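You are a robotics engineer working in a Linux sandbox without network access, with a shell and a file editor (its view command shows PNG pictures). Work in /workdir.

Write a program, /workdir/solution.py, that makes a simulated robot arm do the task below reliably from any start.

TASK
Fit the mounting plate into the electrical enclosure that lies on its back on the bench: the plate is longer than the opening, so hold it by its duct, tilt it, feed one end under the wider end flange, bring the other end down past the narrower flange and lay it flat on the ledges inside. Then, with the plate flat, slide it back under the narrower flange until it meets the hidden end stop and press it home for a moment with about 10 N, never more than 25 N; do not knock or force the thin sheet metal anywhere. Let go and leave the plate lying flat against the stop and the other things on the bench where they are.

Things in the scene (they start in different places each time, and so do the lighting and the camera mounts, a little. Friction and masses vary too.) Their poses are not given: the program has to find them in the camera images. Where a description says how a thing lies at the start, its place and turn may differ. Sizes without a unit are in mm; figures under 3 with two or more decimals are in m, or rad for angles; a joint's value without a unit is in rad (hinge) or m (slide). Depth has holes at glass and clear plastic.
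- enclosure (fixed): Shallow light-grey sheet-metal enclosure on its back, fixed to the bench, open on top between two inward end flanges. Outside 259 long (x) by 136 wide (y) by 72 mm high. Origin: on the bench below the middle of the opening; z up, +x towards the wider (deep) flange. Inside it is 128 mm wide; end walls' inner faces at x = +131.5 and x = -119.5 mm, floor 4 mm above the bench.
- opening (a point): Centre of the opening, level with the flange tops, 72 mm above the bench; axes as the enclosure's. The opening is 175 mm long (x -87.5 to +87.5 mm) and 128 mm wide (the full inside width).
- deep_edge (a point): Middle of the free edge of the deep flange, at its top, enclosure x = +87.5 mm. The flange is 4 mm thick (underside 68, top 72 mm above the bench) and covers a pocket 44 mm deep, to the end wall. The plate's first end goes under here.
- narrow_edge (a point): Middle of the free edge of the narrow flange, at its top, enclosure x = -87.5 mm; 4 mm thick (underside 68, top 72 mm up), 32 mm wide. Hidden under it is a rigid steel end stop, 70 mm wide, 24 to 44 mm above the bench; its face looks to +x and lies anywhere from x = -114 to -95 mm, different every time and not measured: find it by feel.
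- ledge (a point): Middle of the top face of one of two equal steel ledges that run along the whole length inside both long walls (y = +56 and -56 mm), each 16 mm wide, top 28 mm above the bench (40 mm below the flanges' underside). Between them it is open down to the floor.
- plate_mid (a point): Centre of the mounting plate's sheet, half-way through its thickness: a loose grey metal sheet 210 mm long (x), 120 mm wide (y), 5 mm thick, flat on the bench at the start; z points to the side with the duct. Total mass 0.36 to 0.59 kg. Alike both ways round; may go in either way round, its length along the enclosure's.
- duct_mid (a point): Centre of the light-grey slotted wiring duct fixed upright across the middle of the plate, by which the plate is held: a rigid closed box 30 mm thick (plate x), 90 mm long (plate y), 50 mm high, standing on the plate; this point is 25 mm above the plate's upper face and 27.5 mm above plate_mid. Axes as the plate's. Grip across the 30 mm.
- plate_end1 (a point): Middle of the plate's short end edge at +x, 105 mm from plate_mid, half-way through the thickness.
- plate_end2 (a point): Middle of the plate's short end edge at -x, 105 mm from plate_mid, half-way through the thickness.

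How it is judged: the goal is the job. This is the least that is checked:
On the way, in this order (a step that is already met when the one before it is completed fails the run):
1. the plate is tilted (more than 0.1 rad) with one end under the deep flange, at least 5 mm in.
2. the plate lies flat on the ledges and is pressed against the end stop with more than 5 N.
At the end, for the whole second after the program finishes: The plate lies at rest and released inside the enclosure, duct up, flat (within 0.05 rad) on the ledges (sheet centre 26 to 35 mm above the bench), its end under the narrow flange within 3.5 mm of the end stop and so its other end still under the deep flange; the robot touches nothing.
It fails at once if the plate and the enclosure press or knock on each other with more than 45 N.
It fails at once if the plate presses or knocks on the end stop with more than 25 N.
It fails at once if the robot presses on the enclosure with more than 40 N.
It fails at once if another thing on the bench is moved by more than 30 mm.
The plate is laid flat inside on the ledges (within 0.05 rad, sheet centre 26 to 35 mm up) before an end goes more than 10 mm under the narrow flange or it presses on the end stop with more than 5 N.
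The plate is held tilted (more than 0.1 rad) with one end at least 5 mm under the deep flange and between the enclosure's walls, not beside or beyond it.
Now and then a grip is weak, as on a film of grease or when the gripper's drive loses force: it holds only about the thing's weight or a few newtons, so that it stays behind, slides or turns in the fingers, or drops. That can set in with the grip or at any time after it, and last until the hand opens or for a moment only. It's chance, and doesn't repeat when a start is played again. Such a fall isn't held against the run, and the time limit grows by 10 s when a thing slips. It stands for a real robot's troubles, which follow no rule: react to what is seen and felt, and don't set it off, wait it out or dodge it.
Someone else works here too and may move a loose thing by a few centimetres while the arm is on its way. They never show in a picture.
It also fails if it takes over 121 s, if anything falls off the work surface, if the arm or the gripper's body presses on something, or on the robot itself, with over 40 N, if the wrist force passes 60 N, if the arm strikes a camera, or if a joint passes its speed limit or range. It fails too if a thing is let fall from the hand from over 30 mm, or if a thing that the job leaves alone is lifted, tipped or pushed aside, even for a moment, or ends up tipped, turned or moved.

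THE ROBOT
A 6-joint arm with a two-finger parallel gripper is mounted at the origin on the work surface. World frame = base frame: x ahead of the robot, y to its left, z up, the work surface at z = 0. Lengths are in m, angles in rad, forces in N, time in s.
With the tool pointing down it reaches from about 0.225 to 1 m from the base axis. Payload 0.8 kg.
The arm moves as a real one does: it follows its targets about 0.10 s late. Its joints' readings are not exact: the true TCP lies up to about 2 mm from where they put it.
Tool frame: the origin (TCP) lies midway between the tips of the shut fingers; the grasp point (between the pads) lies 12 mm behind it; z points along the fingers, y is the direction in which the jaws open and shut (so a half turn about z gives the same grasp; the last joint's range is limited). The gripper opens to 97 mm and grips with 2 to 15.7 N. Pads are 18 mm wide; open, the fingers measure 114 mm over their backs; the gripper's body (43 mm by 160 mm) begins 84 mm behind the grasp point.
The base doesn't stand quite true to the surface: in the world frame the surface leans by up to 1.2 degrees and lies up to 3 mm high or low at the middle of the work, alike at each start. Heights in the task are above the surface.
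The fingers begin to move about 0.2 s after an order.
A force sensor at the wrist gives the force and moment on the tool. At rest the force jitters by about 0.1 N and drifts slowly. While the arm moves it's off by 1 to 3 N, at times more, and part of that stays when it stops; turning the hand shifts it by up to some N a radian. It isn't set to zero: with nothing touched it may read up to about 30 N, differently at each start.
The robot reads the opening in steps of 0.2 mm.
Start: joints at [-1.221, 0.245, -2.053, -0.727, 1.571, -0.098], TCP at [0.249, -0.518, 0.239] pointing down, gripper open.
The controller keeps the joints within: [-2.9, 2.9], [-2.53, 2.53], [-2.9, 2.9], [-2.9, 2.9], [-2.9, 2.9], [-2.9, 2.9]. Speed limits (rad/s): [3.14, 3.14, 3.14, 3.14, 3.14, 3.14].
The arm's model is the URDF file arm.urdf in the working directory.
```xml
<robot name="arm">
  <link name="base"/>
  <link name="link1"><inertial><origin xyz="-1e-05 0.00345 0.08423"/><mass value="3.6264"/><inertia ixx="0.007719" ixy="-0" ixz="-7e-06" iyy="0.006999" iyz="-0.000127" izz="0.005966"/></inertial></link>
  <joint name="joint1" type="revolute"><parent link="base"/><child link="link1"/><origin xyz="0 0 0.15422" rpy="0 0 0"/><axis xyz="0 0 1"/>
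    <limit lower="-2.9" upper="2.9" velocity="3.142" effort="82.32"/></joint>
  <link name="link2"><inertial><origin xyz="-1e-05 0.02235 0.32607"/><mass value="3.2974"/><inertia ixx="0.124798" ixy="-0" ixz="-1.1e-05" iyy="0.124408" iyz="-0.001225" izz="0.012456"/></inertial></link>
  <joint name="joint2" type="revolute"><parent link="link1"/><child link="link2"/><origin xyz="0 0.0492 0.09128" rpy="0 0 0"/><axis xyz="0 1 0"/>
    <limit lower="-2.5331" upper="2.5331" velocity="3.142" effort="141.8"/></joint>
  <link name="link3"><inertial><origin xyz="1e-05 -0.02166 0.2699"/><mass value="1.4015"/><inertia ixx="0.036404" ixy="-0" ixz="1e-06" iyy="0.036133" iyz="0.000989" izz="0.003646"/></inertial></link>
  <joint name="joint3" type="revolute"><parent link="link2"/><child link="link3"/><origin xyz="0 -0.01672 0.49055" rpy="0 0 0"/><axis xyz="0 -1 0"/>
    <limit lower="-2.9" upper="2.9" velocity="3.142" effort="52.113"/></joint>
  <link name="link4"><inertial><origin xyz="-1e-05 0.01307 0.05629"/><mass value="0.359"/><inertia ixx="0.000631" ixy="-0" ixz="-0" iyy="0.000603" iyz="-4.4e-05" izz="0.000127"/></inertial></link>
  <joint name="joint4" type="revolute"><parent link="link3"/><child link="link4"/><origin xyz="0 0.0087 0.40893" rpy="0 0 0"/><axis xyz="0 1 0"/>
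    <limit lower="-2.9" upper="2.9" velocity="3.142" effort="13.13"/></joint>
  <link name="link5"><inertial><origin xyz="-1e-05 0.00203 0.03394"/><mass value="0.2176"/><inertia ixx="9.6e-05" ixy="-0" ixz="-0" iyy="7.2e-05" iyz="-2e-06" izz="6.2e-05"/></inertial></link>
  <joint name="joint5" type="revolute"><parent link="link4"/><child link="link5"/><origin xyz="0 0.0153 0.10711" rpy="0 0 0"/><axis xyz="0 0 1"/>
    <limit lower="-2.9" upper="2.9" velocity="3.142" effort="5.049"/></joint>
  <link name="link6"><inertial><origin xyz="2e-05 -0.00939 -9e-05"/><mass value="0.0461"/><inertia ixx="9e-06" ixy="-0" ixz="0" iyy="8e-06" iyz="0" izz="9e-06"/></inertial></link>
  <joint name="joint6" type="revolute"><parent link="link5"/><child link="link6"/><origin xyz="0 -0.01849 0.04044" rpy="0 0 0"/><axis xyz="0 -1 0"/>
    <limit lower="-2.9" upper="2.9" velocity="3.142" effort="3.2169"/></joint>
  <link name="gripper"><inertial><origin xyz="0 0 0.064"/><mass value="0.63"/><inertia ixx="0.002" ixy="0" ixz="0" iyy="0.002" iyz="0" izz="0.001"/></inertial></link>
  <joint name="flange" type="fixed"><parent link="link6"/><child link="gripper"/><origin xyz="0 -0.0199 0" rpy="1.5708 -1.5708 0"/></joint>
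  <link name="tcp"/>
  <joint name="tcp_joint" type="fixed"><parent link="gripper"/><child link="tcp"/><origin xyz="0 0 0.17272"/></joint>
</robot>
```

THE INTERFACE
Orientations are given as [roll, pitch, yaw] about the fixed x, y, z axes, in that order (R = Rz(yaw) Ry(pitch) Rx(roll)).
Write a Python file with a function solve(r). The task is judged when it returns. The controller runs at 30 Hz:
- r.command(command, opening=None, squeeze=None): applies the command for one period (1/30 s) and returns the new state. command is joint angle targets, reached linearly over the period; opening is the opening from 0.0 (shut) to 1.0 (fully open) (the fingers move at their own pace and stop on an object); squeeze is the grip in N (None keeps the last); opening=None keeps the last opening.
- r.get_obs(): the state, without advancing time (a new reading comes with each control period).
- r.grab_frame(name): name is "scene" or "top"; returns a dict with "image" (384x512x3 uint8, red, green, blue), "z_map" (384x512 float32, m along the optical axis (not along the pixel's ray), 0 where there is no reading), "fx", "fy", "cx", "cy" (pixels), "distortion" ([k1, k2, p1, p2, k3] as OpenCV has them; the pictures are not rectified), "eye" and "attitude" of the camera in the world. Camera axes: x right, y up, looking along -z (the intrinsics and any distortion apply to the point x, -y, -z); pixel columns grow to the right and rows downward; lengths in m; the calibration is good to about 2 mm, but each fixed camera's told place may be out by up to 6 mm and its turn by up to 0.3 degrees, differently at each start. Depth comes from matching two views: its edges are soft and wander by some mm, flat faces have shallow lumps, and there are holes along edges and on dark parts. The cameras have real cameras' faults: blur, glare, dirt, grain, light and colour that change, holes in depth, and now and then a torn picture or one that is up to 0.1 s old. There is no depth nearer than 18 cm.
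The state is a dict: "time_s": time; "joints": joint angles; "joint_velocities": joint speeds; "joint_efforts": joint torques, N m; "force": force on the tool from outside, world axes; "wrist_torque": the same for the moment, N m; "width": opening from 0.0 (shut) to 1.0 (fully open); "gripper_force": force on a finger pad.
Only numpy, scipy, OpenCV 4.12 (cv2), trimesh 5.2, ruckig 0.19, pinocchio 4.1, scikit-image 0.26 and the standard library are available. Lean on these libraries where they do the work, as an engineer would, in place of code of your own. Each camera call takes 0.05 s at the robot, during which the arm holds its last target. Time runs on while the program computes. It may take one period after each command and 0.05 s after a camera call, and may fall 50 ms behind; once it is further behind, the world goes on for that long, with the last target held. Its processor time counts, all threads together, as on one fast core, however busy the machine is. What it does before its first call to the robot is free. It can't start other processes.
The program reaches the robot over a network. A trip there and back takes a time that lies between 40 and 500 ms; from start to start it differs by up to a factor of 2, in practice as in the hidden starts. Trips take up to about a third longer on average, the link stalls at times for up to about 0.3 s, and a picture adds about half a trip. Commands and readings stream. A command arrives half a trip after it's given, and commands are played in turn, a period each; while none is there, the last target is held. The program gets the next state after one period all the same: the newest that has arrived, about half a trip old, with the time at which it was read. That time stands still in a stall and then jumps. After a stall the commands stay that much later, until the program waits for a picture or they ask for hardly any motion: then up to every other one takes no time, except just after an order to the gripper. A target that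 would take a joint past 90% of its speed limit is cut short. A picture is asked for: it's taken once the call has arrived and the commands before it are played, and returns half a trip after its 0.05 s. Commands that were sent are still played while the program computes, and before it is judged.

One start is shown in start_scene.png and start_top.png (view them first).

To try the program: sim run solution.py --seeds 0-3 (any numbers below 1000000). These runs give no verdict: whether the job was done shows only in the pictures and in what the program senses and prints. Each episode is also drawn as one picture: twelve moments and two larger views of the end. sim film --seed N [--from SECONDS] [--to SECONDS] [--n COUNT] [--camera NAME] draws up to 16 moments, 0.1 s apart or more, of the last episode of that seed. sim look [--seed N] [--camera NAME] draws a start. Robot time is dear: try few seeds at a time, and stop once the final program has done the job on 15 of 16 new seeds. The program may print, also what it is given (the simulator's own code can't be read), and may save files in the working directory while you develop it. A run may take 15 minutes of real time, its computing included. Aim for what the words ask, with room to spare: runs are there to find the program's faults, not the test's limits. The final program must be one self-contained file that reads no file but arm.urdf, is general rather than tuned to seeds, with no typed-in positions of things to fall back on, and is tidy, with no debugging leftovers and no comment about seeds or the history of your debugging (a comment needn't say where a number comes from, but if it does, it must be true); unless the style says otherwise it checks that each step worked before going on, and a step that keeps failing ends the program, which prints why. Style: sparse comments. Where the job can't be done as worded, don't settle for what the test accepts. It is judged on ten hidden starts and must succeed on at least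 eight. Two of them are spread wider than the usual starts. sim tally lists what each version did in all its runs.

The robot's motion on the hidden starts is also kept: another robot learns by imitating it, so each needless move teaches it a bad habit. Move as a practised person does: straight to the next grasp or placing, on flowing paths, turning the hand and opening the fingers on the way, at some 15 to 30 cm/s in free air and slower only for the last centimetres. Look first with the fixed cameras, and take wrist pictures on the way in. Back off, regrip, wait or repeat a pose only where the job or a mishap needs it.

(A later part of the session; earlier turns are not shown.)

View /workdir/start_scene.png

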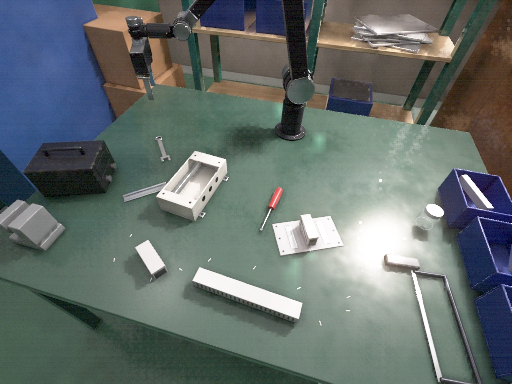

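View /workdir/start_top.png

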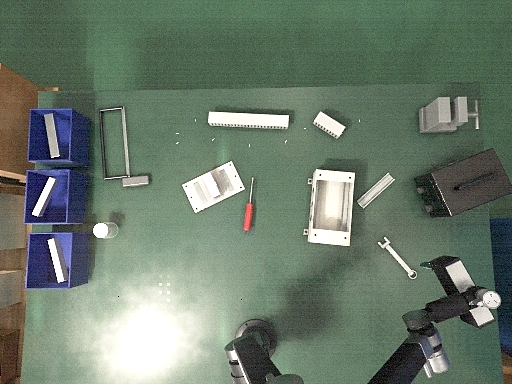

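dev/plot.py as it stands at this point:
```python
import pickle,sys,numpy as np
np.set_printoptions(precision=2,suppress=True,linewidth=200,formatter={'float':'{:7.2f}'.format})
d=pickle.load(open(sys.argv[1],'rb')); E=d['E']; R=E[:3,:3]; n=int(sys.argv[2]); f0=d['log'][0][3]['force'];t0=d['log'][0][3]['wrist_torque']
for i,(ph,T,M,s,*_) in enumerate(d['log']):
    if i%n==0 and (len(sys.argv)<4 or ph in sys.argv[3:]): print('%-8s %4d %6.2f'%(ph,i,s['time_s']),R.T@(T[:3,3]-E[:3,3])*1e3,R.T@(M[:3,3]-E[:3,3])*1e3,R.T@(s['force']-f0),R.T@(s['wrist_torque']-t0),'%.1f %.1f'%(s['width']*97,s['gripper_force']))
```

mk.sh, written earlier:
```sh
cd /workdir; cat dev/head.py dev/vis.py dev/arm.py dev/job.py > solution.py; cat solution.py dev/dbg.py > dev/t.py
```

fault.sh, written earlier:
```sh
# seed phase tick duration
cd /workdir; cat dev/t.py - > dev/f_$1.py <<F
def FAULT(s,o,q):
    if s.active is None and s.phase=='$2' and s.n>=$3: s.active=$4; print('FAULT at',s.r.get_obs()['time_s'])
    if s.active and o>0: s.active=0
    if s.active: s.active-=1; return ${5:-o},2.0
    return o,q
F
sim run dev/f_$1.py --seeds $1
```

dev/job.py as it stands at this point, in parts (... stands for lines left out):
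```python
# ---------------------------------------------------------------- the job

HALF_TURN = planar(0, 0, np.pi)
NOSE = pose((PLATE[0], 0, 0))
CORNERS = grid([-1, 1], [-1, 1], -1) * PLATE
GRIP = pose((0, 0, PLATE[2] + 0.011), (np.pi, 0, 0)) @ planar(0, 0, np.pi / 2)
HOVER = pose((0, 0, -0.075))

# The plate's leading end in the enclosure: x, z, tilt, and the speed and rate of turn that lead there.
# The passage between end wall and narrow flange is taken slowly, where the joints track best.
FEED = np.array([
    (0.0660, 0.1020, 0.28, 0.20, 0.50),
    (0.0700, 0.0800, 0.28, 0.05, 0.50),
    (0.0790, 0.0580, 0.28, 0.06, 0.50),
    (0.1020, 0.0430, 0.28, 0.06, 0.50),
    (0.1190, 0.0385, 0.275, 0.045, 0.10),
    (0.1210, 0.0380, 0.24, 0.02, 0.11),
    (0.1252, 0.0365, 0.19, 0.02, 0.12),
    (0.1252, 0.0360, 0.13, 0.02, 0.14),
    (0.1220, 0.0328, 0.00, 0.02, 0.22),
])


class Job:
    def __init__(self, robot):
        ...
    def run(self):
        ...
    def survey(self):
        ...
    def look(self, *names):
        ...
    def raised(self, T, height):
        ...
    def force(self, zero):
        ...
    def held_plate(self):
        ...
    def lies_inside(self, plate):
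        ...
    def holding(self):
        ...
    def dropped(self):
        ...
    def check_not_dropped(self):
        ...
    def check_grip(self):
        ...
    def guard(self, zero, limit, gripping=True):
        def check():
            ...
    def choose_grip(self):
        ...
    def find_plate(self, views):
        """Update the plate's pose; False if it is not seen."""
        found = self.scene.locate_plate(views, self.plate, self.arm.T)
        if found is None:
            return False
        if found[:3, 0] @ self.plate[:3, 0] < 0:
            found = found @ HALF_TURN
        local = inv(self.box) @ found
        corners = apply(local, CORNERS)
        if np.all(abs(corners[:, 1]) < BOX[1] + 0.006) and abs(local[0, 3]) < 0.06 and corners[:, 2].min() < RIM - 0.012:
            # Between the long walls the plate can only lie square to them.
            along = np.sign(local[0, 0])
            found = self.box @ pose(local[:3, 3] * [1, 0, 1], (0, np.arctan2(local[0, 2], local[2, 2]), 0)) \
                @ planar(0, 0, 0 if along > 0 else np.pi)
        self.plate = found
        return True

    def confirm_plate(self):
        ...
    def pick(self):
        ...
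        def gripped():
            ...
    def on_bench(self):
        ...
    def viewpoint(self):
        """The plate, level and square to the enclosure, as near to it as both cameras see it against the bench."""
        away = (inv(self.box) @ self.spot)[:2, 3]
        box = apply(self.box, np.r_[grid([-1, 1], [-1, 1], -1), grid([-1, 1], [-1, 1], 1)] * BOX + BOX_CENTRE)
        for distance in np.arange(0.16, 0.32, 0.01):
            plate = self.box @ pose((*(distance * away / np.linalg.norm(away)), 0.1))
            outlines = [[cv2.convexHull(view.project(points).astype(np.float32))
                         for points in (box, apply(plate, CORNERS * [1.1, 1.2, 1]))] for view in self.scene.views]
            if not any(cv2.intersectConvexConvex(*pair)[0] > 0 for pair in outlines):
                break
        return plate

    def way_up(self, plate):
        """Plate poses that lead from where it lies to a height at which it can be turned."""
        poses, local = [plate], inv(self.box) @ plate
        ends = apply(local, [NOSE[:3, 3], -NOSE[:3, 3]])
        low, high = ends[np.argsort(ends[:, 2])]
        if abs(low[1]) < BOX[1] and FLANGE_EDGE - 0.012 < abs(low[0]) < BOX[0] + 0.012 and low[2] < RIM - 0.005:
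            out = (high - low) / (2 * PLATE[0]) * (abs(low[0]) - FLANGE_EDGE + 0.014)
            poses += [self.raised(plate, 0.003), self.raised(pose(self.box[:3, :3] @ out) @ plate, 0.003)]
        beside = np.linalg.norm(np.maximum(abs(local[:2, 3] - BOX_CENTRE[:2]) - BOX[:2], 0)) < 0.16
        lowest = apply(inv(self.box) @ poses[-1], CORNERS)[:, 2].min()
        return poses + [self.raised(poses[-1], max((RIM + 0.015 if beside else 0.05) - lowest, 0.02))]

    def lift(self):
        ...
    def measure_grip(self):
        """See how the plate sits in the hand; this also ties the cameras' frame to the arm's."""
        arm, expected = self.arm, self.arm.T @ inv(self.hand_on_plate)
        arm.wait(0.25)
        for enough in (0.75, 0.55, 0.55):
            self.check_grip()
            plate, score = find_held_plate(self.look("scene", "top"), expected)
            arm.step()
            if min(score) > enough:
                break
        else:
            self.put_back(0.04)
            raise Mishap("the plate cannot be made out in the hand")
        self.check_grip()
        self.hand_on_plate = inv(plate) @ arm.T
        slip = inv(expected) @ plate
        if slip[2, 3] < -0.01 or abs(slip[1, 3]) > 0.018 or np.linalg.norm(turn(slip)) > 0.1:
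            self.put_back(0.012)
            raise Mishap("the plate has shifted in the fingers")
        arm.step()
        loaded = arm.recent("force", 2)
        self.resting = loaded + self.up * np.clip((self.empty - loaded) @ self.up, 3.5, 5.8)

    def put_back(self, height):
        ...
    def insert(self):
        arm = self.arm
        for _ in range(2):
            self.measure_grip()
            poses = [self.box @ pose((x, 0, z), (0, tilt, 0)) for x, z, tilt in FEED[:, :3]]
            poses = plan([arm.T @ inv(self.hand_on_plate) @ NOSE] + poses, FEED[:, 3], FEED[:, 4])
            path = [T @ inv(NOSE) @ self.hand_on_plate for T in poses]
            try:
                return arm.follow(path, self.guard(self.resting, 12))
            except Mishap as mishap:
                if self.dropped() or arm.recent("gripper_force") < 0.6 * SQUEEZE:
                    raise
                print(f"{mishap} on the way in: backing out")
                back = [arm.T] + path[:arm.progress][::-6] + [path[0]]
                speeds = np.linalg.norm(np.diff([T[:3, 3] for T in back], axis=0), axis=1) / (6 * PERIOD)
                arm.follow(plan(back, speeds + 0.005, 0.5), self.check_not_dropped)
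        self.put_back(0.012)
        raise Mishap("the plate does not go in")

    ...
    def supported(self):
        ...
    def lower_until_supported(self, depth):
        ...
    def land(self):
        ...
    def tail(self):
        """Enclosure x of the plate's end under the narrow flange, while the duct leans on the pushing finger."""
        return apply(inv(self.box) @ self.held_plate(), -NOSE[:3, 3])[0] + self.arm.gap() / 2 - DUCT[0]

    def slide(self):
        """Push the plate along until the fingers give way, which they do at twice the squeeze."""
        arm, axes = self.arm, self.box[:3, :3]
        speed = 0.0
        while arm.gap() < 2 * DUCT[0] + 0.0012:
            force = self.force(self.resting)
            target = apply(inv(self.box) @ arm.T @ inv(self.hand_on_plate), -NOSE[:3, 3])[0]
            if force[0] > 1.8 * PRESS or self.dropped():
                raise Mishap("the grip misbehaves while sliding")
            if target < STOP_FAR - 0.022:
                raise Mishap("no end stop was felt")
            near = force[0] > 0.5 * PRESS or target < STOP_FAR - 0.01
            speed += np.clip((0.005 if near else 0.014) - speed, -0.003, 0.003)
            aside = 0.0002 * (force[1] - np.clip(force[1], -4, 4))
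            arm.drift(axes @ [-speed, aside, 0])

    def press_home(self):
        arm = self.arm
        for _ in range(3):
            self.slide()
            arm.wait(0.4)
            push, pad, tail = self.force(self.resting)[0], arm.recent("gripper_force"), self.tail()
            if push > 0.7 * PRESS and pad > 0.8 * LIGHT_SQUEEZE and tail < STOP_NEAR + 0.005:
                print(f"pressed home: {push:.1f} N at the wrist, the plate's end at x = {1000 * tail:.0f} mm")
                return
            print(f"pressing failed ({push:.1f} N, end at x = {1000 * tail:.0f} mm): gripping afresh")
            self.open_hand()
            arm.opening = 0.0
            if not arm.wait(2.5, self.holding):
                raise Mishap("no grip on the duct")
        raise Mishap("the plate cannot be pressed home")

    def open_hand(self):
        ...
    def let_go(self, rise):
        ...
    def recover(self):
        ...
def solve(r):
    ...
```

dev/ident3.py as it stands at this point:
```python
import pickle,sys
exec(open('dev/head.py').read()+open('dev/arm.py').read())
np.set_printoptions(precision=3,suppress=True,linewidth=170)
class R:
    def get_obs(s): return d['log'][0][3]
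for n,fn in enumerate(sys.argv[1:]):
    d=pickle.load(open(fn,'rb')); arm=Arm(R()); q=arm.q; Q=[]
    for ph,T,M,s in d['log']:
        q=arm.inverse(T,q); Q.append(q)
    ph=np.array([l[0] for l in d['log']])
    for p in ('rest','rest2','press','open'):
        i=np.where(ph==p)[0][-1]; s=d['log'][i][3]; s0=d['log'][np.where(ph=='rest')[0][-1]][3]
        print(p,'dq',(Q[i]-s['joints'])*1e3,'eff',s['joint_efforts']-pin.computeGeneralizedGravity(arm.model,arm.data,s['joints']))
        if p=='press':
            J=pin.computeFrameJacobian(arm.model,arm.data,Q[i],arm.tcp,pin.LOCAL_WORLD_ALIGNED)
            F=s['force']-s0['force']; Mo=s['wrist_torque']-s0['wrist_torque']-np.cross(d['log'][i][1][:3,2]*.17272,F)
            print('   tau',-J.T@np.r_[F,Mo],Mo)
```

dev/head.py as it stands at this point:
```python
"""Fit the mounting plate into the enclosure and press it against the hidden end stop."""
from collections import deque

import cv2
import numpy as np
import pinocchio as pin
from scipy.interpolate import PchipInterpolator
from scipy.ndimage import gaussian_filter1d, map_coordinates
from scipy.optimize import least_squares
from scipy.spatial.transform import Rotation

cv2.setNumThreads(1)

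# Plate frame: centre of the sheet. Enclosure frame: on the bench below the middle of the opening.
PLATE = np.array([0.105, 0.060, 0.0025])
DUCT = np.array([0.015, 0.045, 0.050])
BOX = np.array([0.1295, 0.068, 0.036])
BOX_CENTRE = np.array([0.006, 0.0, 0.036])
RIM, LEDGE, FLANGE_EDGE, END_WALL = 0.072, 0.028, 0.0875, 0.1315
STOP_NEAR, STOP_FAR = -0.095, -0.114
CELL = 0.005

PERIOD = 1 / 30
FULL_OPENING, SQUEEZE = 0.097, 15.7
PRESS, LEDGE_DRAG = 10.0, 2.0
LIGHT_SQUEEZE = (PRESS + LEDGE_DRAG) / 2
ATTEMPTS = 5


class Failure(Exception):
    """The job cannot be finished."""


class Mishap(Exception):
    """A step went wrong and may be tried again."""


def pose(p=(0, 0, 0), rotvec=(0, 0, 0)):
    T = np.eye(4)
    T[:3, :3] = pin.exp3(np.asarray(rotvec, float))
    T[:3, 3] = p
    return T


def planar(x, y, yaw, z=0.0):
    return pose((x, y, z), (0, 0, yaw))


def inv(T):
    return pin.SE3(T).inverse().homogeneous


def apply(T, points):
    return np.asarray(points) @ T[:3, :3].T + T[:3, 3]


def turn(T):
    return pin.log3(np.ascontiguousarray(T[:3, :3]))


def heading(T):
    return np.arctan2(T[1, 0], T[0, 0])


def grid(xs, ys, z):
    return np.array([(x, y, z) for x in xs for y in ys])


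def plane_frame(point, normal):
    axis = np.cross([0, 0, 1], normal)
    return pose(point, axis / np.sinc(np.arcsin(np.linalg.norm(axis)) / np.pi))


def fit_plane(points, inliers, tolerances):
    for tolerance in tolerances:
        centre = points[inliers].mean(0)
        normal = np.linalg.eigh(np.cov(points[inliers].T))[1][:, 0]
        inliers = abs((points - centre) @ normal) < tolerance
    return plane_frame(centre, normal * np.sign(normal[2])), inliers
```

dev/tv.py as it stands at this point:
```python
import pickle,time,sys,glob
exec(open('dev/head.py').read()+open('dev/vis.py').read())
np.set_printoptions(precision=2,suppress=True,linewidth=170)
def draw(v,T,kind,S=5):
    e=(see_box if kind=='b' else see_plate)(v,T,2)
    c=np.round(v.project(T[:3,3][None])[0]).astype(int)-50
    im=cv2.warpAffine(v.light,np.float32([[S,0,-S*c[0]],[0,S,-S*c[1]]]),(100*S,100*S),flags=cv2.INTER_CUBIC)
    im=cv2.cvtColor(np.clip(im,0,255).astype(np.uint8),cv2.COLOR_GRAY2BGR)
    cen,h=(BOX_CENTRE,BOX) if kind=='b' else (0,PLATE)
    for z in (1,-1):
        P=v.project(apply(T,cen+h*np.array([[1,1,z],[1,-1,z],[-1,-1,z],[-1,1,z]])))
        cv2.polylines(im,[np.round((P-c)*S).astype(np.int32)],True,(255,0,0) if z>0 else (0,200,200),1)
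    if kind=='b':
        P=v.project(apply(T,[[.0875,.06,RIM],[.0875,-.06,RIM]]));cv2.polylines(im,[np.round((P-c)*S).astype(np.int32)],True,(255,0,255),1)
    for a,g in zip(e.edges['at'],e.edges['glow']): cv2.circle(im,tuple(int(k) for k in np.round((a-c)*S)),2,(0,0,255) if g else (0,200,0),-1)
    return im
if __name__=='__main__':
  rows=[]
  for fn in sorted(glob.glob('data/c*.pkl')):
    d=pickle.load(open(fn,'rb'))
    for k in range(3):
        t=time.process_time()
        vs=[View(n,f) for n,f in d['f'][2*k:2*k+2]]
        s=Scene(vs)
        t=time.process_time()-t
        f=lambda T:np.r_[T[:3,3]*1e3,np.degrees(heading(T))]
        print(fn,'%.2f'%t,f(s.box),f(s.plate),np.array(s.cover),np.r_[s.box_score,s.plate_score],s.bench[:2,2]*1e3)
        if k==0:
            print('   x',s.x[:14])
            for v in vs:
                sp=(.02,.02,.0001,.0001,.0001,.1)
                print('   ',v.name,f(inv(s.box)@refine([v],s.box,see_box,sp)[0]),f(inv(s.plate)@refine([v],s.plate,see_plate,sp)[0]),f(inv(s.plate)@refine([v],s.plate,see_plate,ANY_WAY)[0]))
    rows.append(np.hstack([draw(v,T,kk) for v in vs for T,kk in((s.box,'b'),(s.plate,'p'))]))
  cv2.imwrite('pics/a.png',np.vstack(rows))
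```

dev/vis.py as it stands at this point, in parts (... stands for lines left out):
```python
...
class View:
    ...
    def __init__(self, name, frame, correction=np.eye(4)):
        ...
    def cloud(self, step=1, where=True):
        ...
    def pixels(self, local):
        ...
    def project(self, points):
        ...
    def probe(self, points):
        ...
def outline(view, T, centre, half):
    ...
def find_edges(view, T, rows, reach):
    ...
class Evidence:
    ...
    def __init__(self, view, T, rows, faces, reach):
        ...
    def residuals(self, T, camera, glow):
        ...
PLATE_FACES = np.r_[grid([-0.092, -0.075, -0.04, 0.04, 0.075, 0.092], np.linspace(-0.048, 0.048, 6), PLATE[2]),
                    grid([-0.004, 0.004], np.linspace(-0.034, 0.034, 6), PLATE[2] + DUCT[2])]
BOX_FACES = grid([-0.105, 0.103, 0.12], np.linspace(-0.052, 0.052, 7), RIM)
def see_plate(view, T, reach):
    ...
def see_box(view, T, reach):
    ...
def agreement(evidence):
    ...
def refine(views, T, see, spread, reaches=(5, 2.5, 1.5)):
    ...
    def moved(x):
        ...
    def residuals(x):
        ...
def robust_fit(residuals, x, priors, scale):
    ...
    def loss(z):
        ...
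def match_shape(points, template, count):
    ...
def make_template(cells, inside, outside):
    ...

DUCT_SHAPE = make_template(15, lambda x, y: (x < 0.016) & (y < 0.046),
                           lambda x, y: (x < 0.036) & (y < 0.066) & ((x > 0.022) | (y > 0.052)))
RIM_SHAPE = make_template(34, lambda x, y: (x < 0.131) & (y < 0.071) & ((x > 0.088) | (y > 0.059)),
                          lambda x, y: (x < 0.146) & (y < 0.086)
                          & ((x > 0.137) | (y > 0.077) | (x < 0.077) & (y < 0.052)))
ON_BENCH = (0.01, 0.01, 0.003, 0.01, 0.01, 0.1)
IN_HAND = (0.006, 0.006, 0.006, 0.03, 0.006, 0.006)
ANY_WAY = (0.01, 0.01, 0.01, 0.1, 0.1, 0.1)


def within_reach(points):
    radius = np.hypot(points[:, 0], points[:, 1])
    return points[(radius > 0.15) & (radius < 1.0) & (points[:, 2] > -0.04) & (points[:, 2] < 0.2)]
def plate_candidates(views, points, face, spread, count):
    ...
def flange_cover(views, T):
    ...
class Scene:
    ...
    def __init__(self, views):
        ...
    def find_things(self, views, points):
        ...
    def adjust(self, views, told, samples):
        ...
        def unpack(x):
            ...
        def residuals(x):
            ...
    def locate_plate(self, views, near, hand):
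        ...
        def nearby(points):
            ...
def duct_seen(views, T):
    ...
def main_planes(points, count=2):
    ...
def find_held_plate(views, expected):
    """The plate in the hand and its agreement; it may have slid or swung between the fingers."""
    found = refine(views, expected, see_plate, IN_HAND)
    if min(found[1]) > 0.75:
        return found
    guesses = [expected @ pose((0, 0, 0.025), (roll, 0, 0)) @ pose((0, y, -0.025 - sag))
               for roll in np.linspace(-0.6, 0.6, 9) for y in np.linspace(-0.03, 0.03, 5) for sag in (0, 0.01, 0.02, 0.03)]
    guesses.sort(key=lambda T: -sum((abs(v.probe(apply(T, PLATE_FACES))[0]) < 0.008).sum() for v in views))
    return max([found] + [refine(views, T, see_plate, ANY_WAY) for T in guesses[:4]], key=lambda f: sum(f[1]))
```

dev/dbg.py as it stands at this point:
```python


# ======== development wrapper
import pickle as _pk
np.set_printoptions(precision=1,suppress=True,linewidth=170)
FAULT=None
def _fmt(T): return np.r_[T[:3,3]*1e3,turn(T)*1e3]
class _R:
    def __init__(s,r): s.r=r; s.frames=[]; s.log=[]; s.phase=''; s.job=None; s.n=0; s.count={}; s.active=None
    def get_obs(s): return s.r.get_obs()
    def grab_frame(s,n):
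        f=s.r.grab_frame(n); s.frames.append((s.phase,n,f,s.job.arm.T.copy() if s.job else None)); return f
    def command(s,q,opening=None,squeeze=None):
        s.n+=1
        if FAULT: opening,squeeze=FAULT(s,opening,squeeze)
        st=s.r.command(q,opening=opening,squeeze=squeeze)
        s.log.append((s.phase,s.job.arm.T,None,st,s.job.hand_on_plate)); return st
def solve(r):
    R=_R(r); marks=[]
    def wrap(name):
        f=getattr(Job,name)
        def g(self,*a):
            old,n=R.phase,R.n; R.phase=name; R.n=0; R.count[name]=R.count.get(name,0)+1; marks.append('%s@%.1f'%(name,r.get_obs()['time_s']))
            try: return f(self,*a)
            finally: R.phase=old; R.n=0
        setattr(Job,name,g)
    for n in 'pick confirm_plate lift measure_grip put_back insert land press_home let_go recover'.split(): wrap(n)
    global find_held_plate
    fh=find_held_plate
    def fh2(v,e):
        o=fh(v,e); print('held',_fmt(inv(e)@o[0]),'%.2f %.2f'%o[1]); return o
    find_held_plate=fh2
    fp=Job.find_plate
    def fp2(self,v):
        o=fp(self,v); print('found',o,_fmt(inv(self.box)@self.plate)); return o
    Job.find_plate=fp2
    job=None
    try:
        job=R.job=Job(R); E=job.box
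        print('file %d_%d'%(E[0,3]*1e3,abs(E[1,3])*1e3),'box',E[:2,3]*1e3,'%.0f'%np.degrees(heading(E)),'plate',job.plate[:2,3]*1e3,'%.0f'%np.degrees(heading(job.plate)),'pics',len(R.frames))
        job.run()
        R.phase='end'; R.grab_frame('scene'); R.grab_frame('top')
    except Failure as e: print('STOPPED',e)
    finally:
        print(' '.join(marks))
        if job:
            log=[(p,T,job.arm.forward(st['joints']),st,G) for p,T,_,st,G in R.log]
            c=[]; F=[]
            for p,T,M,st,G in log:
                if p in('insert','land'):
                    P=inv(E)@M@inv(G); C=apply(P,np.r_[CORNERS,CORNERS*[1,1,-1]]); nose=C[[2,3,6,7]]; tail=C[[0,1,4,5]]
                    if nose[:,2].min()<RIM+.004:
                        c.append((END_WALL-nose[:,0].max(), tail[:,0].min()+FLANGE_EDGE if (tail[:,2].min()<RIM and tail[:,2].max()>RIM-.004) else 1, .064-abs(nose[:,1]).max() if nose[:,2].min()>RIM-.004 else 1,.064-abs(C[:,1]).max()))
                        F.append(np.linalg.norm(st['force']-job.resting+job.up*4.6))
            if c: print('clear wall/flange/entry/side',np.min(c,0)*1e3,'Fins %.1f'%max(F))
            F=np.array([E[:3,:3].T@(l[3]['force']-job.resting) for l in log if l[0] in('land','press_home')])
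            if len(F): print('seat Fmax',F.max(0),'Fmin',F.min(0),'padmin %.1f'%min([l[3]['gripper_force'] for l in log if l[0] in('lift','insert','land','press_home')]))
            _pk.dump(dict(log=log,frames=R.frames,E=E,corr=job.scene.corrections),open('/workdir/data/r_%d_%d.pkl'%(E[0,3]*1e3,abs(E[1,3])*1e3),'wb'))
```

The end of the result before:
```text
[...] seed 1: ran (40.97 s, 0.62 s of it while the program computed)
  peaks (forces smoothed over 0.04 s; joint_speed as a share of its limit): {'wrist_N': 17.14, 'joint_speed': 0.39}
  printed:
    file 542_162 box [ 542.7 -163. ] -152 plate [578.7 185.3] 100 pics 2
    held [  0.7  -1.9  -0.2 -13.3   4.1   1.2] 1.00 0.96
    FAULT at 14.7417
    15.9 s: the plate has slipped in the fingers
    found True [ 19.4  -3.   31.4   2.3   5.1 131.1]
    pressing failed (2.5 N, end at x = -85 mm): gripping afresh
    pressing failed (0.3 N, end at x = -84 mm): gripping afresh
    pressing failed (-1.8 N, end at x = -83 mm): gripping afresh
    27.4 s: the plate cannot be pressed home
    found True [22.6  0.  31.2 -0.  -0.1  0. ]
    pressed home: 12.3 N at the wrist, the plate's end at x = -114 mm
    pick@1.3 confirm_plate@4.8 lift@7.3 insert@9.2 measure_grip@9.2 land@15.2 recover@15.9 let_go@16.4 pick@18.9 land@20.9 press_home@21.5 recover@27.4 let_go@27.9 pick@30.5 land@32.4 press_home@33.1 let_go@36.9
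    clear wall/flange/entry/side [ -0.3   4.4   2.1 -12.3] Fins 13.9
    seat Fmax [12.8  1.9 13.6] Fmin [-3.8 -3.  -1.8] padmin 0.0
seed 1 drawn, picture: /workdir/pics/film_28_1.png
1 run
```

```bash
cd /workdir; python - <<'E'
s=open('dev/job.py').read()
a=s.index('    (0.0660, 0.1020'); b=s.index('    (0.1210, 0.0380')
s=s[:a]+'''    (0.0660, 0.0870, 0.05, 0.20, 0.50),
    (0.0690, 0.0730, 0.11, 0.03, 0.15),
    (0.0770, 0.0580, 0.19, 0.045, 0.20),
    (0.0980, 0.0440, 0.255, 0.055, 0.20),
    (0.1190, 0.0385, 0.27, 0.045, 0.10),
'''+s[b:]
s=s.replace('''# The passage between''','''# It stays so low that a slipping plate comes to rest before the duct has left the fingers.
# The passage between''')
s=s.replace('PLATE[2] + 0.011','PLATE[2] + 0.009').replace('HOVER = pose((0, 0, -0.075))','HOVER = pose((0, 0, -0.078))').replace('-0.052))','-0.054))')
s=s.replace('np.linalg.norm(away)), 0.1))','np.linalg.norm(away)), RIM + 0.021))').replace('RIM + 0.015 if beside','RIM + 0.012 if beside')
s=s.replace('''        corners = apply(local, CORNERS)
        if np.all(abs(corners[:, 1]) < BOX[1] + 0.006) and abs(local[0, 3]) < 0.06 and corners[:, 2].min() < RIM - 0.012:
            # Between the long walls the plate can only lie square to them.
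            along = np.sign(local[0, 0])
            found = self.box @ pose(local[:3, 3] * [1, 0, 1], (0, np.arctan2(local[0, 2], local[2, 2]), 0)) \\
                @ planar(0, 0, 0 if along > 0 else np.pi)
''','''        if abs(local[0, 3]) < 0.09 and abs(local[1, 3]) < 0.02 and apply(local, ENDS)[:, 2].min() < RIM - 0.025:
            # Between the long walls the plate can only lie square to them.
            square = pose(local[:3, 3] * [1, 0, 1], (0, np.arctan2(local[0, 2], local[2, 2]), 0))
            found = self.box @ (square if local[0, 0] > 0 else square @ HALF_TURN)
''')
s=s.replace('CORNERS = grid','ENDS = grid([1, -1], [0], 0) * PLATE\nCORNERS = grid')
s=s.replace('apply(local, [NOSE[:3, 3], -NOSE[:3, 3]])','apply(local, ENDS)').replace('-NOSE[:3, 3])','ENDS[1])')
s=s.replace('abs(slip[1, 3]) > 0.018','abs(slip[1, 3]) > 0.013').replace('put_back(0.012)','put_back(0.008)')
s=s.replace('''            try:
                return arm.follow(path''','''            arm.squeeze = FEED_SQUEEZE
            try:
                return arm.follow(path''').replace('if self.dropped() or arm.recent("gripper_force") < 0.6 * SQUEEZE','if self.dropped() or arm.recent("gripper_force") < 0.6 * FEED_SQUEEZE')
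s=s.replace('''        for _ in range(3):
            self.slide()''','''        for retry in range(2):
            if retry:
                self.open_hand()
                arm.opening = 0.0
                if not arm.wait(2.5, self.holding):
                    raise Mishap("no grip on the duct")
            self.slide()''').replace('''mm): gripping afresh")
            self.open_hand()
            arm.opening = 0.0
            if not arm.wait(2.5, self.holding):
                raise Mishap("no grip on the duct")
''','''mm)")
''')
open('dev/job.py','w').write(s)
s=open('dev/head.py').read()
s=s.replace('FULL_OPENING, SQUEEZE = 0.097, 15.7','FULL_OPENING = 0.097\nSQUEEZE, FEED_SQUEEZE = 15.7, 9.0')
open('dev/head.py','w').write(s)
s=open('dev/vis.py').read()
s=s.replace('''    found = refine(views, expected, see_plate, IN_HAND)
''','''    found = refine(views, expected, see_plate, SWINGING)
    if abs(turn(inv(expected) @ found[0])[0]) < 0.05:
        found = refine(views, expected, see_plate, HELD_FAST)
''').replace('IN_HAND = (0.006, 0.006, 0.006, 0.03, 0.006, 0.006)','HELD_FAST = (0.006, 0.006, 0.006, 0.005, 0.005, 0.005)\nSWINGING = (0.006, 0.006, 0.006, 0.05, 0.005, 0.005)')
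open('dev/vis.py','w').write(s)
s=open('dev/dbg.py').read()
s=s.replace("F.append(np.linalg.norm(st['force']-job.resting+job.up*4.6))","F.append(np.linalg.norm(st['force']-job.resting+job.up*4.6) if p=='insert' and job.resting is not None else 0)")
s=s.replace("for l in log if l[0] in('land','press_home')])","for l in log if l[0] in('land','press_home') and job.resting is not None])")
open('dev/dbg.py','w').write(s)
E
sh dev/mk.sh; sim run dev/t.py --seeds 12-17 | grep -v drawn;  sh dev/fault.sh 2 insert 40 999; sh dev/fault.sh 9 insert 30 3; sh dev/fault.sh 1 insert 36 999 0.4
```

```text
seed 12: ran (21.63 s, 0.43 s of it while the program computed)
  peaks (forces smoothed over 0.04 s; joint_speed as a share of its limit): {'wrist_N': 16.34, 'joint_speed': 0.65}
  printed:
    file 560_226 box [ 560.4 -226.5] 160 plate [520. 247.] 89 pics 2
    held [0.4 1.6 0.3 1.8 3.2 1.1] 0.98 0.94
    pressed home: 12.1 N at the wrist, the plate's end at x = -97 mm
    pick@1.2 confirm_plate@4.8 lift@7.2 insert@9.2 measure_grip@9.2 land@15.5 press_home@16.1 let_go@17.8
    clear wall/flange/entry/side [4.4 4.7 3.9 1.7] Fins 3.0
    seat Fmax [12.6  0.9 12.3] Fmin [-0.6 -0.7 -4.6] padmin 6.0
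seed 13: ran (21.37 s, 0.41 s of it while the program computed)
  peaks (forces smoothed over 0.04 s; joint_speed as a share of its limit): {'wrist_N': 12.25, 'joint_speed': 0.25}; upsets: ['plate was moved 32 mm at 3.7 s']
  printed:
    file 539_133 box [ 539.4 -133.2] 165 plate [553.2 170.3] -2 pics 2
    found True [  76.1 -266.1    2.4   -3.1    3.9  234.7]
    held [-2.3 -0.6  0.3  1.   4.2 -0.7] 0.96 0.93
    pressed home: 12.1 N at the wrist, the plate's end at x = -95 mm
    pick@1.1 confirm_plate@4.5 lift@7.7 insert@8.9 measure_grip@8.9 land@15.0 press_home@15.6 let_go@17.5
    clear wall/flange/entry/side [4.4 4.5 3.9 1.9] Fins 1.5
    seat Fmax [12.3  0.8  2.9] Fmin [-0.6 -0.6 -5.7] padmin 6.0
seed 14: ran (21.12 s, 0.41 s of it while the program computed)
  peaks (forces smoothed over 0.04 s; joint_speed as a share of its limit): {'wrist_N': 18.49, 'joint_speed': 0.33}
  printed:
    file 480_184 box [ 480.9 -184.9] -157 plate [606.8 148.6] 72 pics 2
    held [-0.5 -1.3  0.1 -1.   2.3  2.6] 1.00 0.90
    pressed home: 11.8 N at the wrist, the plate's end at x = -103 mm
    pick@1.1 confirm_plate@4.5 lift@6.8 insert@8.3 measure_grip@8.3 land@14.3 press_home@15.0 let_go@17.4
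    clear wall/flange/entry/side [5.3 4.5 3.9 2.2] Fins 1.7
    seat Fmax [12.4  0.5 14.5] Fmin [-0.7 -2.5 -5.9] padmin 5.9
seed 15: ran (20.24 s, 0.43 s of it while the program computed)
  peaks (forces smoothed over 0.04 s; joint_speed as a share of its limit): {'wrist_N': 17.15, 'joint_speed': 0.43}
  printed:
    file 440_286 box [440.7 286.1] 151 plate [ 518.5 -277.1] 132 pics 2
    held [ 0.4 -1.4  1.2 -1.1  0.1  0.4] 0.98 0.98
    pressed home: 12.0 N at the wrist, the plate's end at x = -94 mm
    pick@1.1 confirm_plate@3.1 lift@5.3 insert@7.9 measure_grip@7.9 land@13.9 press_home@14.9 let_go@16.5
    clear wall/flange/entry/side [4.7 4.5 2.7 1.5] Fins 2.1
    seat Fmax [12.6  2.4 12.4] Fmin [-0.8 -0.7 -4.7] padmin 6.0
seed 16: ran (21.15 s, 0.38 s of it while the program computed)
  peaks (forces smoothed over 0.04 s; joint_speed as a share of its limit): {'wrist_N': 16.06, 'joint_speed': 0.2}; upsets: ['plate was moved 20 mm at 3.6 s']
  printed:
    file 577_236 box [ 577.7 -236.9] 170 plate [553.8 193.6] 39 pics 2
    found True [  76.9 -419.8    2.7   -1.5   -3.5  855.9]
    held [ 2.9  1.8  1.8 -0.4  3.7 -1.9] 1.00 0.92
    pressed home: 11.9 N at the wrist, the plate's end at x = -98 mm
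    pick@1.0 confirm_plate@4.5 lift@7.4 insert@9.3 measure_grip@9.3 land@15.3 press_home@15.9 let_go@17.6
    clear wall/flange/entry/side [4.4 4.5 3.8 1.7] Fins 2.1
    seat Fmax [12.4  0.7 12.2] Fmin [-0.6 -1.  -5.4] padmin 6.0
seed 17: ran (20.96 s, 0.39 s of it while the program computed)
  peaks (forces smoothed over 0.04 s; joint_speed as a share of its limit): {'wrist_N': 16.64, 'joint_speed': 0.43}
  printed:
    file 580_219 box [581. 219.] 172 plate [ 444.8 -315.2] 121 pics 2
    held [ 2.3 -3.2  2.2 -0.7  2.6  1.1] 0.96 0.93
    pressed home: 12.0 N at the wrist, the plate's end at x = -112 mm
    pick@1.0 confirm_plate@3.0 lift@5.2 insert@7.9 measure_grip@7.9 land@13.8 press_home@14.4 let_go@17.3
    clear wall/flange/entry/side [3.8 4.6 3.5 2.5] Fins 2.7
    seat Fmax [12.4  1.8 13.2] Fmin [-0.6 -0.7 -4.4] padmin 6.0
6 run
seed 2: ran (27.6 s, 0.54 s of it while the program computed)
  peaks (forces smoothed over 0.04 s; joint_speed as a share of its limit): {'wrist_N': 17.62, 'joint_speed': 0.24}; upsets: ['plate was moved 19 mm at 3.3 s']
  printed:
    file 495_263 box [495.9 263.5] 154 plate [ 623.7 -181.3] 96 pics 2
    found True [ -328.1   345.1     3.5    -2.9     6.4 -1015.3]
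    held [ 0.  -0.7  0.4  1.2  1.4 -1.6] 0.94 0.98
    FAULT at 11.8833
    14.4 s: the plate has slipped in the fingers
    found True [26.2  0.  31.2 -0.  12.3  0. ]
    pressed home: 12.4 N at the wrist, the plate's end at x = -101 mm
    pick@1.2 confirm_plate@3.8 lift@7.2 insert@9.2 measure_grip@9.2 recover@14.4 let_go@14.8 pick@17.6 land@19.6 press_home@20.2 let_go@23.4
    clear wall/flange/entry/side [   0.2 1000.     1.     1. ] Fins 10.8
    seat Fmax [12.9  2.6 14.6] Fmin [-0.5 -2.1 -1.4] padmin 1.8
seed 2 drawn, picture: /workdir/pics/film_35_2.png
1 run
seed 9: stopped at 36.89 s: the force at the wrist passed 60 N (36.89 s, 1.39 s of it while the program computed)
  peaks (forces smoothed over 0.04 s; joint_speed as a share of its limit): {'wrist_N': 63.26, 'joint_speed': 0.57}; upsets: ['plate was moved 22 mm at 4.0 s']
  printed:
    file 500_267 box [ 500.1 -267.8] -163 plate [529.2 246.4] 132 pics 2
    found True [ -159.4  -477.5     2.7     3.4    -1.3 -1146.9]
    held [-0.8  2.   2.4  1.6  1.8  1.8] 0.98 0.86
    FAULT at 11.8
    unexpected contact on the way in: backing out
    17.1 s: the plate has dropped
    found True [-15.9   0.   41.    0.  106.2  -0. ]
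    23.5 s: unexpected contact
    found True [-73.6   0.   -2.5   0.   -6.9  -0. ]
    found True [ -56.8  -31.4   -3.   -31.6   31.1 -449.3]
    29.3 s: unexpected contact
    found True [ -54.1  -38.6   -3.9  -49.4   16.6 -638.1]
    found False [ -54.1  -38.6   -3.9  -49.4   16.6 -638.1]
    found True [  -34.5   -50.9    -3.    -24.6    14.5 -1663.9]
    pick@0.9 confirm_plate@4.6 lift@7.5 insert@9.9 measure_grip@9.9 recover@17.1 let_go@17.5 pick@19.7 lift@22.7 recover@23.5 let_go@24.7 pick@27.1 confirm_plate@27.9 recover@29.3 let_go@29.8 pick@31.7 confirm_plate@32.9
    clear wall/flange/entry/side [   6.1 1000.     0.5   -0.3] Fins 0.0
seed 9 drawn, picture: /workdir/pics/film_36_9.png
1 run
seed 1: ran (32.97 s, 0.56 s of it while the program computed)
  peaks (forces smoothed over 0.04 s; joint_speed as a share of its limit): {'wrist_N': 16.79, 'joint_speed': 0.39}
  printed:
    file 542_162 box [ 542.7 -163. ] -152 plate [578.7 185.3] 100 pics 2
    held [ 0.9 -1.9 -0.3 -2.6  3.4  0.6] 1.00 0.91
    FAULT at 11.8083
    12.5 s: the plate has slipped in the fingers
    found True [-36.3   0.   58.5  -0.  314.8   0. ]
    held [ 1.2  3.2  2.9  0.1 -5.4  3. ] 0.98 0.96
    pressed home: 12.1 N at the wrist, the plate's end at x = -113 mm
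    pick@1.3 confirm_plate@4.8 lift@7.3 insert@9.3 measure_grip@9.3 recover@12.5 let_go@13.1 pick@15.5 lift@17.3 insert@19.0 measure_grip@19.0 land@25.2 press_home@25.8 let_go@28.9
    clear wall/flange/entry/side [5.  4.4 1.6 1.6] Fins 5.5
    seat Fmax [12.3  0.3 13.1] Fmin [-0.3 -3.1 -5.5] padmin 0.0
seed 1 drawn, picture: /workdir/pics/film_37_1.png
1 run
```

```bash
cd /workdir; python dev/plot.py data/r_539_133.pkl 5 land press_home; python dev/plot.py data/r_500_267.pkl 5 | sed -n '56,125p'; sim film --seed 9 --from 13 --to 27 --n 16
```

```text
land      355  15.03 [  19.22    0.61   43.98] [  21.60    0.62   52.81] [  -0.25   -0.21   -5.06] [  -0.05    0.07    0.63] 30.1 9.0
land      360  15.20 [  19.22    0.61   42.85] [  18.93    0.66   50.01] [   0.35    0.32   -5.69] [  -0.06    0.13    0.63] 30.1 9.0
land      365  15.38 [  19.22    0.61   41.50] [  17.36    0.69   48.28] [  -0.20   -1.05   -4.22] [  -0.06    0.17    0.63] 30.1 6.0
land      370  15.53 [  19.22    0.61   40.57] [  18.53    0.64   45.60] [  -0.15   -0.49   -4.82] [  -0.06    0.16    0.63] 30.1 6.0
press_home  375  15.70 [  18.92    0.61   40.56] [  18.50    0.69   43.75] [   0.76   -0.47    2.47] [  -0.05   -0.17    0.63] 30.1 6.0
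press_home  380  15.87 [  16.82    0.61   40.56] [  18.50    0.71   41.93] [   0.73   -0.46    2.19] [  -0.05   -0.07    0.63] 30.1 6.0
press_home  385  16.03 [  14.48    0.61   40.56] [  18.52    0.71   40.98] [  -0.39   -0.63    2.51] [  -0.05    0.10    0.64] 30.1 6.0
press_home  390  16.20 [  12.15    0.61   40.56] [  18.09    0.75   40.73] [   1.25   -0.48    1.58] [  -0.07   -0.19    0.62] 30.1 6.0
press_home  395  16.36 [   9.82    0.61   40.56] [  15.77    0.80   40.68] [   1.05   -0.35    1.91] [  -0.01   -0.15    0.63] 30.1 6.0
press_home  400  16.52 [   7.48    0.61   40.56] [  13.39    0.55   40.66] [   1.58   -0.97    2.42] [  -0.04   -0.17    0.63] 30.1 6.0
press_home  405  16.68 [   5.15    0.61   40.56] [  11.79    0.51   40.36] [   2.58   -0.74    2.61] [  -0.03   -0.47    0.63] 30.1 6.0
press_home  410  16.88 [   3.12    0.61   40.56] [  11.88    0.36   38.83] [   7.73   -0.57    2.17] [  -0.02   -1.31    0.63] 30.1 6.0
press_home  415  17.01 [   2.28    0.61   40.56] [  11.90    0.28   37.84] [  10.79   -0.49    2.54] [  -0.04   -1.78    0.62] 30.1 6.0
press_home  420  17.19 [   1.78    0.61   40.56] [  10.72    0.20   37.09] [  12.10   -0.45    2.12] [  -0.03   -1.95    0.62] 32.8 6.0
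press_home  425  17.37 [   1.78    0.61   40.56] [   9.19    0.20   37.07] [  11.60   -0.57    1.85] [  -0.03   -1.96    0.62] 35.9 6.0
press_home  430  17.52 [   1.78    0.61   40.56] [   8.47    0.20   37.05] [  11.77   -0.38    2.14] [  -0.04   -1.96    0.62] 37.3 6.0
insert    275  11.87 [ -37.40   -2.18  100.72] [ -41.70  -27.10  103.40] [   1.88    0.03   -3.09] [  -0.24    0.20   -0.23] 30.1 9.0
insert    280  12.06 [ -36.34   -1.77   98.28] [ -38.16   -6.81  101.56] [   1.71    0.28   -4.13] [  -0.23    0.12   -0.23] 30.1 2.0
insert    285  12.12 [ -34.67   -1.88   95.29] [ -37.82   -4.14  101.31] [   1.39   -1.53   -5.18] [  -0.24    0.11   -0.21] 30.1 2.0
insert    290  12.40 [ -32.25   -1.94   92.33] [ -38.49    0.51  100.06] [   1.08   -1.36   -5.57] [  -0.33    0.11   -0.22] 30.1 9.0
insert    295  12.53 [ -28.43   -1.94   89.47] [ -37.51   -0.03   98.44] [   1.06   -0.86   -0.67] [  -0.34    0.43   -0.21] 30.1 9.0
insert    300  12.73 [ -23.20   -1.94   86.59] [ -34.48   -0.06   95.13] [   1.09    0.35    1.75] [  -0.24    0.64   -0.23] 30.6 9.3
insert    305  12.90 [ -15.89   -1.94   83.66] [ -29.38   -1.10   90.68] [   2.04   -0.41    2.76] [  -0.25    0.58   -0.24] 31.1 9.5
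insert    310  13.06 [  -6.94   -1.94   80.89] [ -23.90   -1.72   87.09] [   1.62   -1.23    2.34] [  -0.26    0.55   -0.23] 31.3 9.6
insert    315  13.22 [   1.78   -1.94   78.67] [ -17.38   -1.33   84.71] [   1.61    0.50    5.53] [  -0.30    0.40   -0.20] 30.8 8.8
insert    320  13.39 [  10.57   -1.94   76.93] [  -9.37   -0.73   82.87] [   1.35   -0.67    8.06] [  -0.31    0.59   -0.19] 30.1 9.0
insert    325  13.55 [  17.94   -1.94   75.65] [  -1.44   -0.13   81.37] [  -0.04   -1.65   10.30] [  -0.31    0.56   -0.20] 30.4 9.0
insert    330  13.72 [  21.25   -1.94   74.48] [   6.92    0.18   80.01] [  -0.55   -0.67   11.54] [  -0.29    0.66   -0.20] 30.6 9.1
insert    335  13.89 [  21.94   -1.94   72.44] [  14.86    0.41   78.89] [   0.11   -0.70   12.83] [  -0.31    0.71   -0.19] 30.8 9.1
insert    340  14.07 [  22.07   -1.94   71.87] [  18.15    0.68   78.42] [   0.21   -1.58   15.09] [  -0.43    0.87   -0.16] 31.1 9.0
insert    345  14.22 [  21.88   -1.94   72.62] [  20.37    1.27   77.19] [  -0.19   -0.93   16.98] [  -0.23    1.08   -0.18] 30.8 9.0
insert    350  14.39 [  20.28   -1.94   74.56] [  25.44   -0.86   71.26] [  -0.15   -0.79   -0.44] [  -0.25   -0.20   -0.18] 31.6 9.4
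insert    355  14.56 [  14.92   -1.94   76.19] [  24.62   -1.29   71.12] [   1.05   -0.75   -1.89] [  -0.26   -0.53   -0.22] 31.8 9.3
insert    360  14.73 [   6.16   -1.94   77.82] [  21.72   -1.98   72.96] [   1.70   -0.35   -2.41] [  -0.18   -0.45   -0.23] 31.8 9.1
insert    365  14.88 [  -3.51   -1.94   80.02] [  18.05   -4.88   73.04] [   2.44   -0.58   -2.00] [  -0.19   -0.52   -0.21] 31.8 9.2
insert    370  15.06 [ -13.11   -1.94   82.82] [   8.07   -5.54   73.82] [   1.07   -2.68   -8.85] [  -0.22   -0.68   -0.19] 31.8 9.0
insert    375  15.23 [ -21.60   -1.94   86.00] [  -3.14   -4.29   76.01] [   2.36   -1.31   -9.31] [  -0.23   -0.64   -0.22] 31.8 9.0
insert    380  15.38 [ -27.95   -1.94   89.28] [ -12.38   -3.07   80.57] [   5.37   -2.97   -5.26] [  -0.64   -1.25   -0.12] 32.3 9.0
insert    385  15.57 [ -32.38   -1.92   92.70] [ -17.09   -1.98   83.79] [  13.02   -1.93   -3.75] [  -0.36   -2.27   -0.20] 34.9 9.4
insert    390  15.73 [ -35.22   -1.82   96.32] [ -19.55   -2.27   84.25] [  17.72    2.82  -12.80] [   0.41   -3.05   -0.22] 37.3 7.6
insert    395  15.89 [ -36.97   -2.41   99.72] [ -22.93   -3.28   86.39] [  18.22    1.18  -13.10] [   0.05   -2.98   -0.18] 43.8 7.8
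insert    400  16.07 [ -38.39   -8.40  102.02] [ -25.47   -4.09   89.58] [  18.64   -0.14  -13.30] [  -0.11   -2.92   -0.17] 48.3 8.0
insert    405  16.23 [ -40.64  -27.03  103.37] [ -26.88   -4.84   92.66] [  18.53    1.06  -14.15] [   0.07   -2.88   -0.16] 50.4 8.1
insert    410  16.40 [ -44.14  -59.91  104.25] [ -29.43   -9.08   96.77] [  18.01    2.38  -13.20] [   0.53   -2.87   -0.10] 54.8 8.3
insert    415  16.57 [ -48.42 -102.99  104.65] [ -35.09  -22.39  102.48] [  18.23   12.03   -7.87] [   1.83   -2.97    0.10] 64.6 8.6
insert    420  16.73 [ -52.18 -143.12  104.61] [ -40.44  -50.32  106.50] [  19.61   13.81   -3.97] [   2.46   -3.04    0.14] 74.1 8.7
insert    425  16.88 [ -53.63 -159.11  104.52] [ -54.36  -94.61  109.78] [   1.17   -0.81   -1.33] [  -0.30    0.26   -0.22] 37.3 0.0
insert    430  17.07 [ -53.79 -160.91  104.50] [ -59.48 -141.25  109.67] [   1.97   -0.76   -1.04] [  -0.34    0.25   -0.22] 1.2 0.0
recover   435  17.22 [ -53.79 -160.91  104.50] [ -57.95 -156.88  107.52] [   1.79   -1.46    0.11] [  -0.32    0.24   -0.21] 0.5 0.0
recover   440  17.40 [ -53.79 -160.91  104.50] [ -55.49 -159.93  105.72] [   1.05   -0.67   -0.12] [  -0.30    0.24   -0.22] 0.5 0.0
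recover   445  17.54 [ -53.79 -160.91  104.50] [ -54.66 -160.38  105.24] [   1.23   -0.43   -0.23] [  -0.28    0.24   -0.21] 0.5 0.0
let_go    450  17.73 [ -53.79 -160.91  104.50] [ -54.12 -160.68  104.93] [   1.07   -0.69    0.08] [  -0.29    0.24   -0.22] 0.5 0.0
let_go    455  17.90 [ -53.79 -160.91  104.50] [ -53.95 -160.77  104.82] [   1.20   -0.75    0.06] [  -0.29    0.23   -0.22] 0.5 0.0
let_go    460  18.07 [ -53.79 -160.91  104.50] [ -53.88 -160.81  104.78] [   1.07   -0.57   -0.08] [  -0.29    0.24   -0.21] 10.8 0.0
let_go    465  18.23 [ -53.79 -160.91  104.50] [ -53.85 -160.84  104.76] [   1.18   -0.78    0.03] [  -0.29    0.23   -0.22] 34.9 0.0
let_go    470  18.38 [ -53.79 -160.91  104.50] [ -53.85 -160.83  104.76] [   1.16   -0.77    0.04] [  -0.29    0.23   -0.22] 55.9 0.0
let_go    475  18.57 [ -53.79 -160.91  109.86] [ -53.85 -160.84  104.76] [   1.15   -0.83   -0.00] [  -0.29    0.24   -0.22] 72.2 0.0
let_go    480  18.72 [ -53.79 -160.91  129.15] [ -53.85 -160.84  104.76] [   1.25   -0.96   -0.04] [  -0.29    0.23   -0.22] 72.7 0.0
let_go    485  18.88 [ -53.79 -160.91  134.50] [ -51.41 -162.61  109.72] [   0.19   -2.19   -0.49] [  -0.29    0.25   -0.22] 72.7 0.0
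pick      490  19.87 [ -53.12 -158.65  134.44] [ -53.93 -161.12  134.82] [   1.23   -0.84   -0.08] [  -0.29    0.25   -0.22] 72.7 0.0
pick      495  20.02 [ -48.13 -141.67  133.96] [ -53.95 -161.10  134.84] [   1.06   -0.79   -0.43] [  -0.30    0.24   -0.21] 72.7 0.0
pick      500  20.21 [ -37.56 -105.72  132.95] [ -52.45 -156.72  135.36] [   0.30   -0.93    0.04] [  -0.33    0.25   -0.22] 77.0 0.0
pick      505  20.38 [ -25.15  -63.54  131.77] [ -46.11 -132.77  135.79] [   1.38   -2.71   -1.11] [  -0.31    0.23   -0.22] 77.5 0.0
pick      510  20.52 [ -13.87  -25.19  130.69] [ -35.75  -98.05  134.55] [   0.09    0.79    0.06] [  -0.30    0.22   -0.22] 77.7 0.0
pick      515  20.69 [  -7.65   -4.02  130.10] [ -23.19  -55.84  133.30] [   1.36   -0.24    0.15] [  -0.28    0.20   -0.21] 77.7 0.0
pick      520  20.86 [  -6.47   -0.02  129.99] [ -12.41  -19.86  132.20] [   0.85   -1.17   -0.32] [  -0.26    0.18   -0.21] 77.7 0.0
pick      525  21.03 [  -6.55    0.00  129.13] [  -7.03   -2.08  130.98] [   1.10    0.52   -0.25] [  -0.27    0.18   -0.22] 77.7 0.0
pick      530  21.18 [  -7.89    0.00  116.60] [  -6.53   -0.52  130.36] [   1.24   -0.81   -0.52] [  -0.30    0.19   -0.22] 77.7 0.0
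pick      535  21.34 [ -10.15    0.00   95.41] [  -6.93   -0.05  129.42] [   1.72   -0.08    0.04] [  -0.29    0.19   -0.21] 77.7 0.0
pick      540  21.52 [ -12.14   -0.00   76.77] [  -8.92    2.84  116.43] [   2.40   -1.34   -0.83] [  -0.28    0.19   -0.22] 77.7 0.0
pick      545  21.70 [ -13.78    0.00   61.38] [ -10.56    5.44   94.24] [   1.81   -0.22   -0.31] [  -0.28    0.17   -0.22] 77.7 0.0
pick      550  21.88 [ -14.64    0.00   53.27] [ -12.32    3.60   74.15] [   0.60   -1.33   -0.24] [  -0.29    0.18   -0.22] 77.7 0.0
pick      555  22.03 [ -14.73    0.00   52.42] [ -13.83    1.24   59.63] [   1.22    0.12    0.96] [  -0.29    0.19   -0.22] 77.7 0.0
pick      560  22.17 [ -14.73    0.00   52.42] [ -14.59    0.24   53.22] [   1.53   -0.81   -0.15] [  -0.29    0.19   -0.22] 77.7 0.0
pick      565  22.36 [ -14.73    0.00   52.42] [ -15.01    0.06   52.45] [   1.16   -0.70   -0.04] [  -0.29    0.19   -0.22] 67.2 0.0
pick      570  22.50 [ -14.73    0.00   52.42] [ -14.95   -0.06   52.38] [   1.10   -1.03   -0.24] [  -0.29    0.18   -0.22] 46.9 0.0
lift      575  22.69 [ -14.73    0.00   52.44] [ -12.39    0.42   51.73] [   9.27   -0.14    7.91] [  -0.29   -1.63   -0.31] 30.1 15.8
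lift      580  22.85 [ -14.93    0.00   53.79] [ -12.39    0.42   51.73] [   9.49   -0.22    8.10] [  -0.26   -1.64   -0.32] 30.1 15.8
lift      585  23.02 [ -18.60   -0.00   55.93] [ -12.38    0.41   51.72] [   9.48   -0.01    8.00] [  -0.26   -1.65   -0.32] 30.1 15.8
lift      590  23.20 [ -26.25    0.00   56.78] [ -12.38    0.40   51.72] [   8.94    1.22    9.65] [  -0.02   -1.45   -0.26] 30.1 15.8
lift      595  23.37 [ -29.50    0.01   66.93] [ -12.35    0.42   51.54] [  20.49   -1.10   21.01] [  -0.41   -3.34   -0.13] 30.1 15.8
recover   600  23.53 [ -29.64    0.01   77.14] [ -12.29    0.47   51.31] [  30.47    1.99   18.05] [   0.13   -5.12   -0.15] 30.1 15.7
recover   605  23.70 [ -29.64    0.01   77.14] [ -13.02   -3.31   57.22] [  15.96    4.42   -8.21] [   0.89   -3.11   -0.07] 30.6 15.8
recover   610  23.87 [ -29.64    0.01   77.14] [ -14.68   -3.42   64.80] [  15.47    4.64   -8.48] [   0.82   -2.99   -0.12] 32.3 15.7
recover   615  24.04 [ -29.64    0.01   76.67] [ -14.69   -3.42   64.79] [  16.10    4.22   -7.06] [   0.75   -3.06   -0.11] 32.3 15.7
recover   620  24.21 [ -29.64    0.01   74.34] [ -14.68   -3.42   64.78] [  16.12    4.15   -7.11] [   0.75   -3.07   -0.11] 32.3 15.7
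picture: /workdir/pics/part_0_9.png
```

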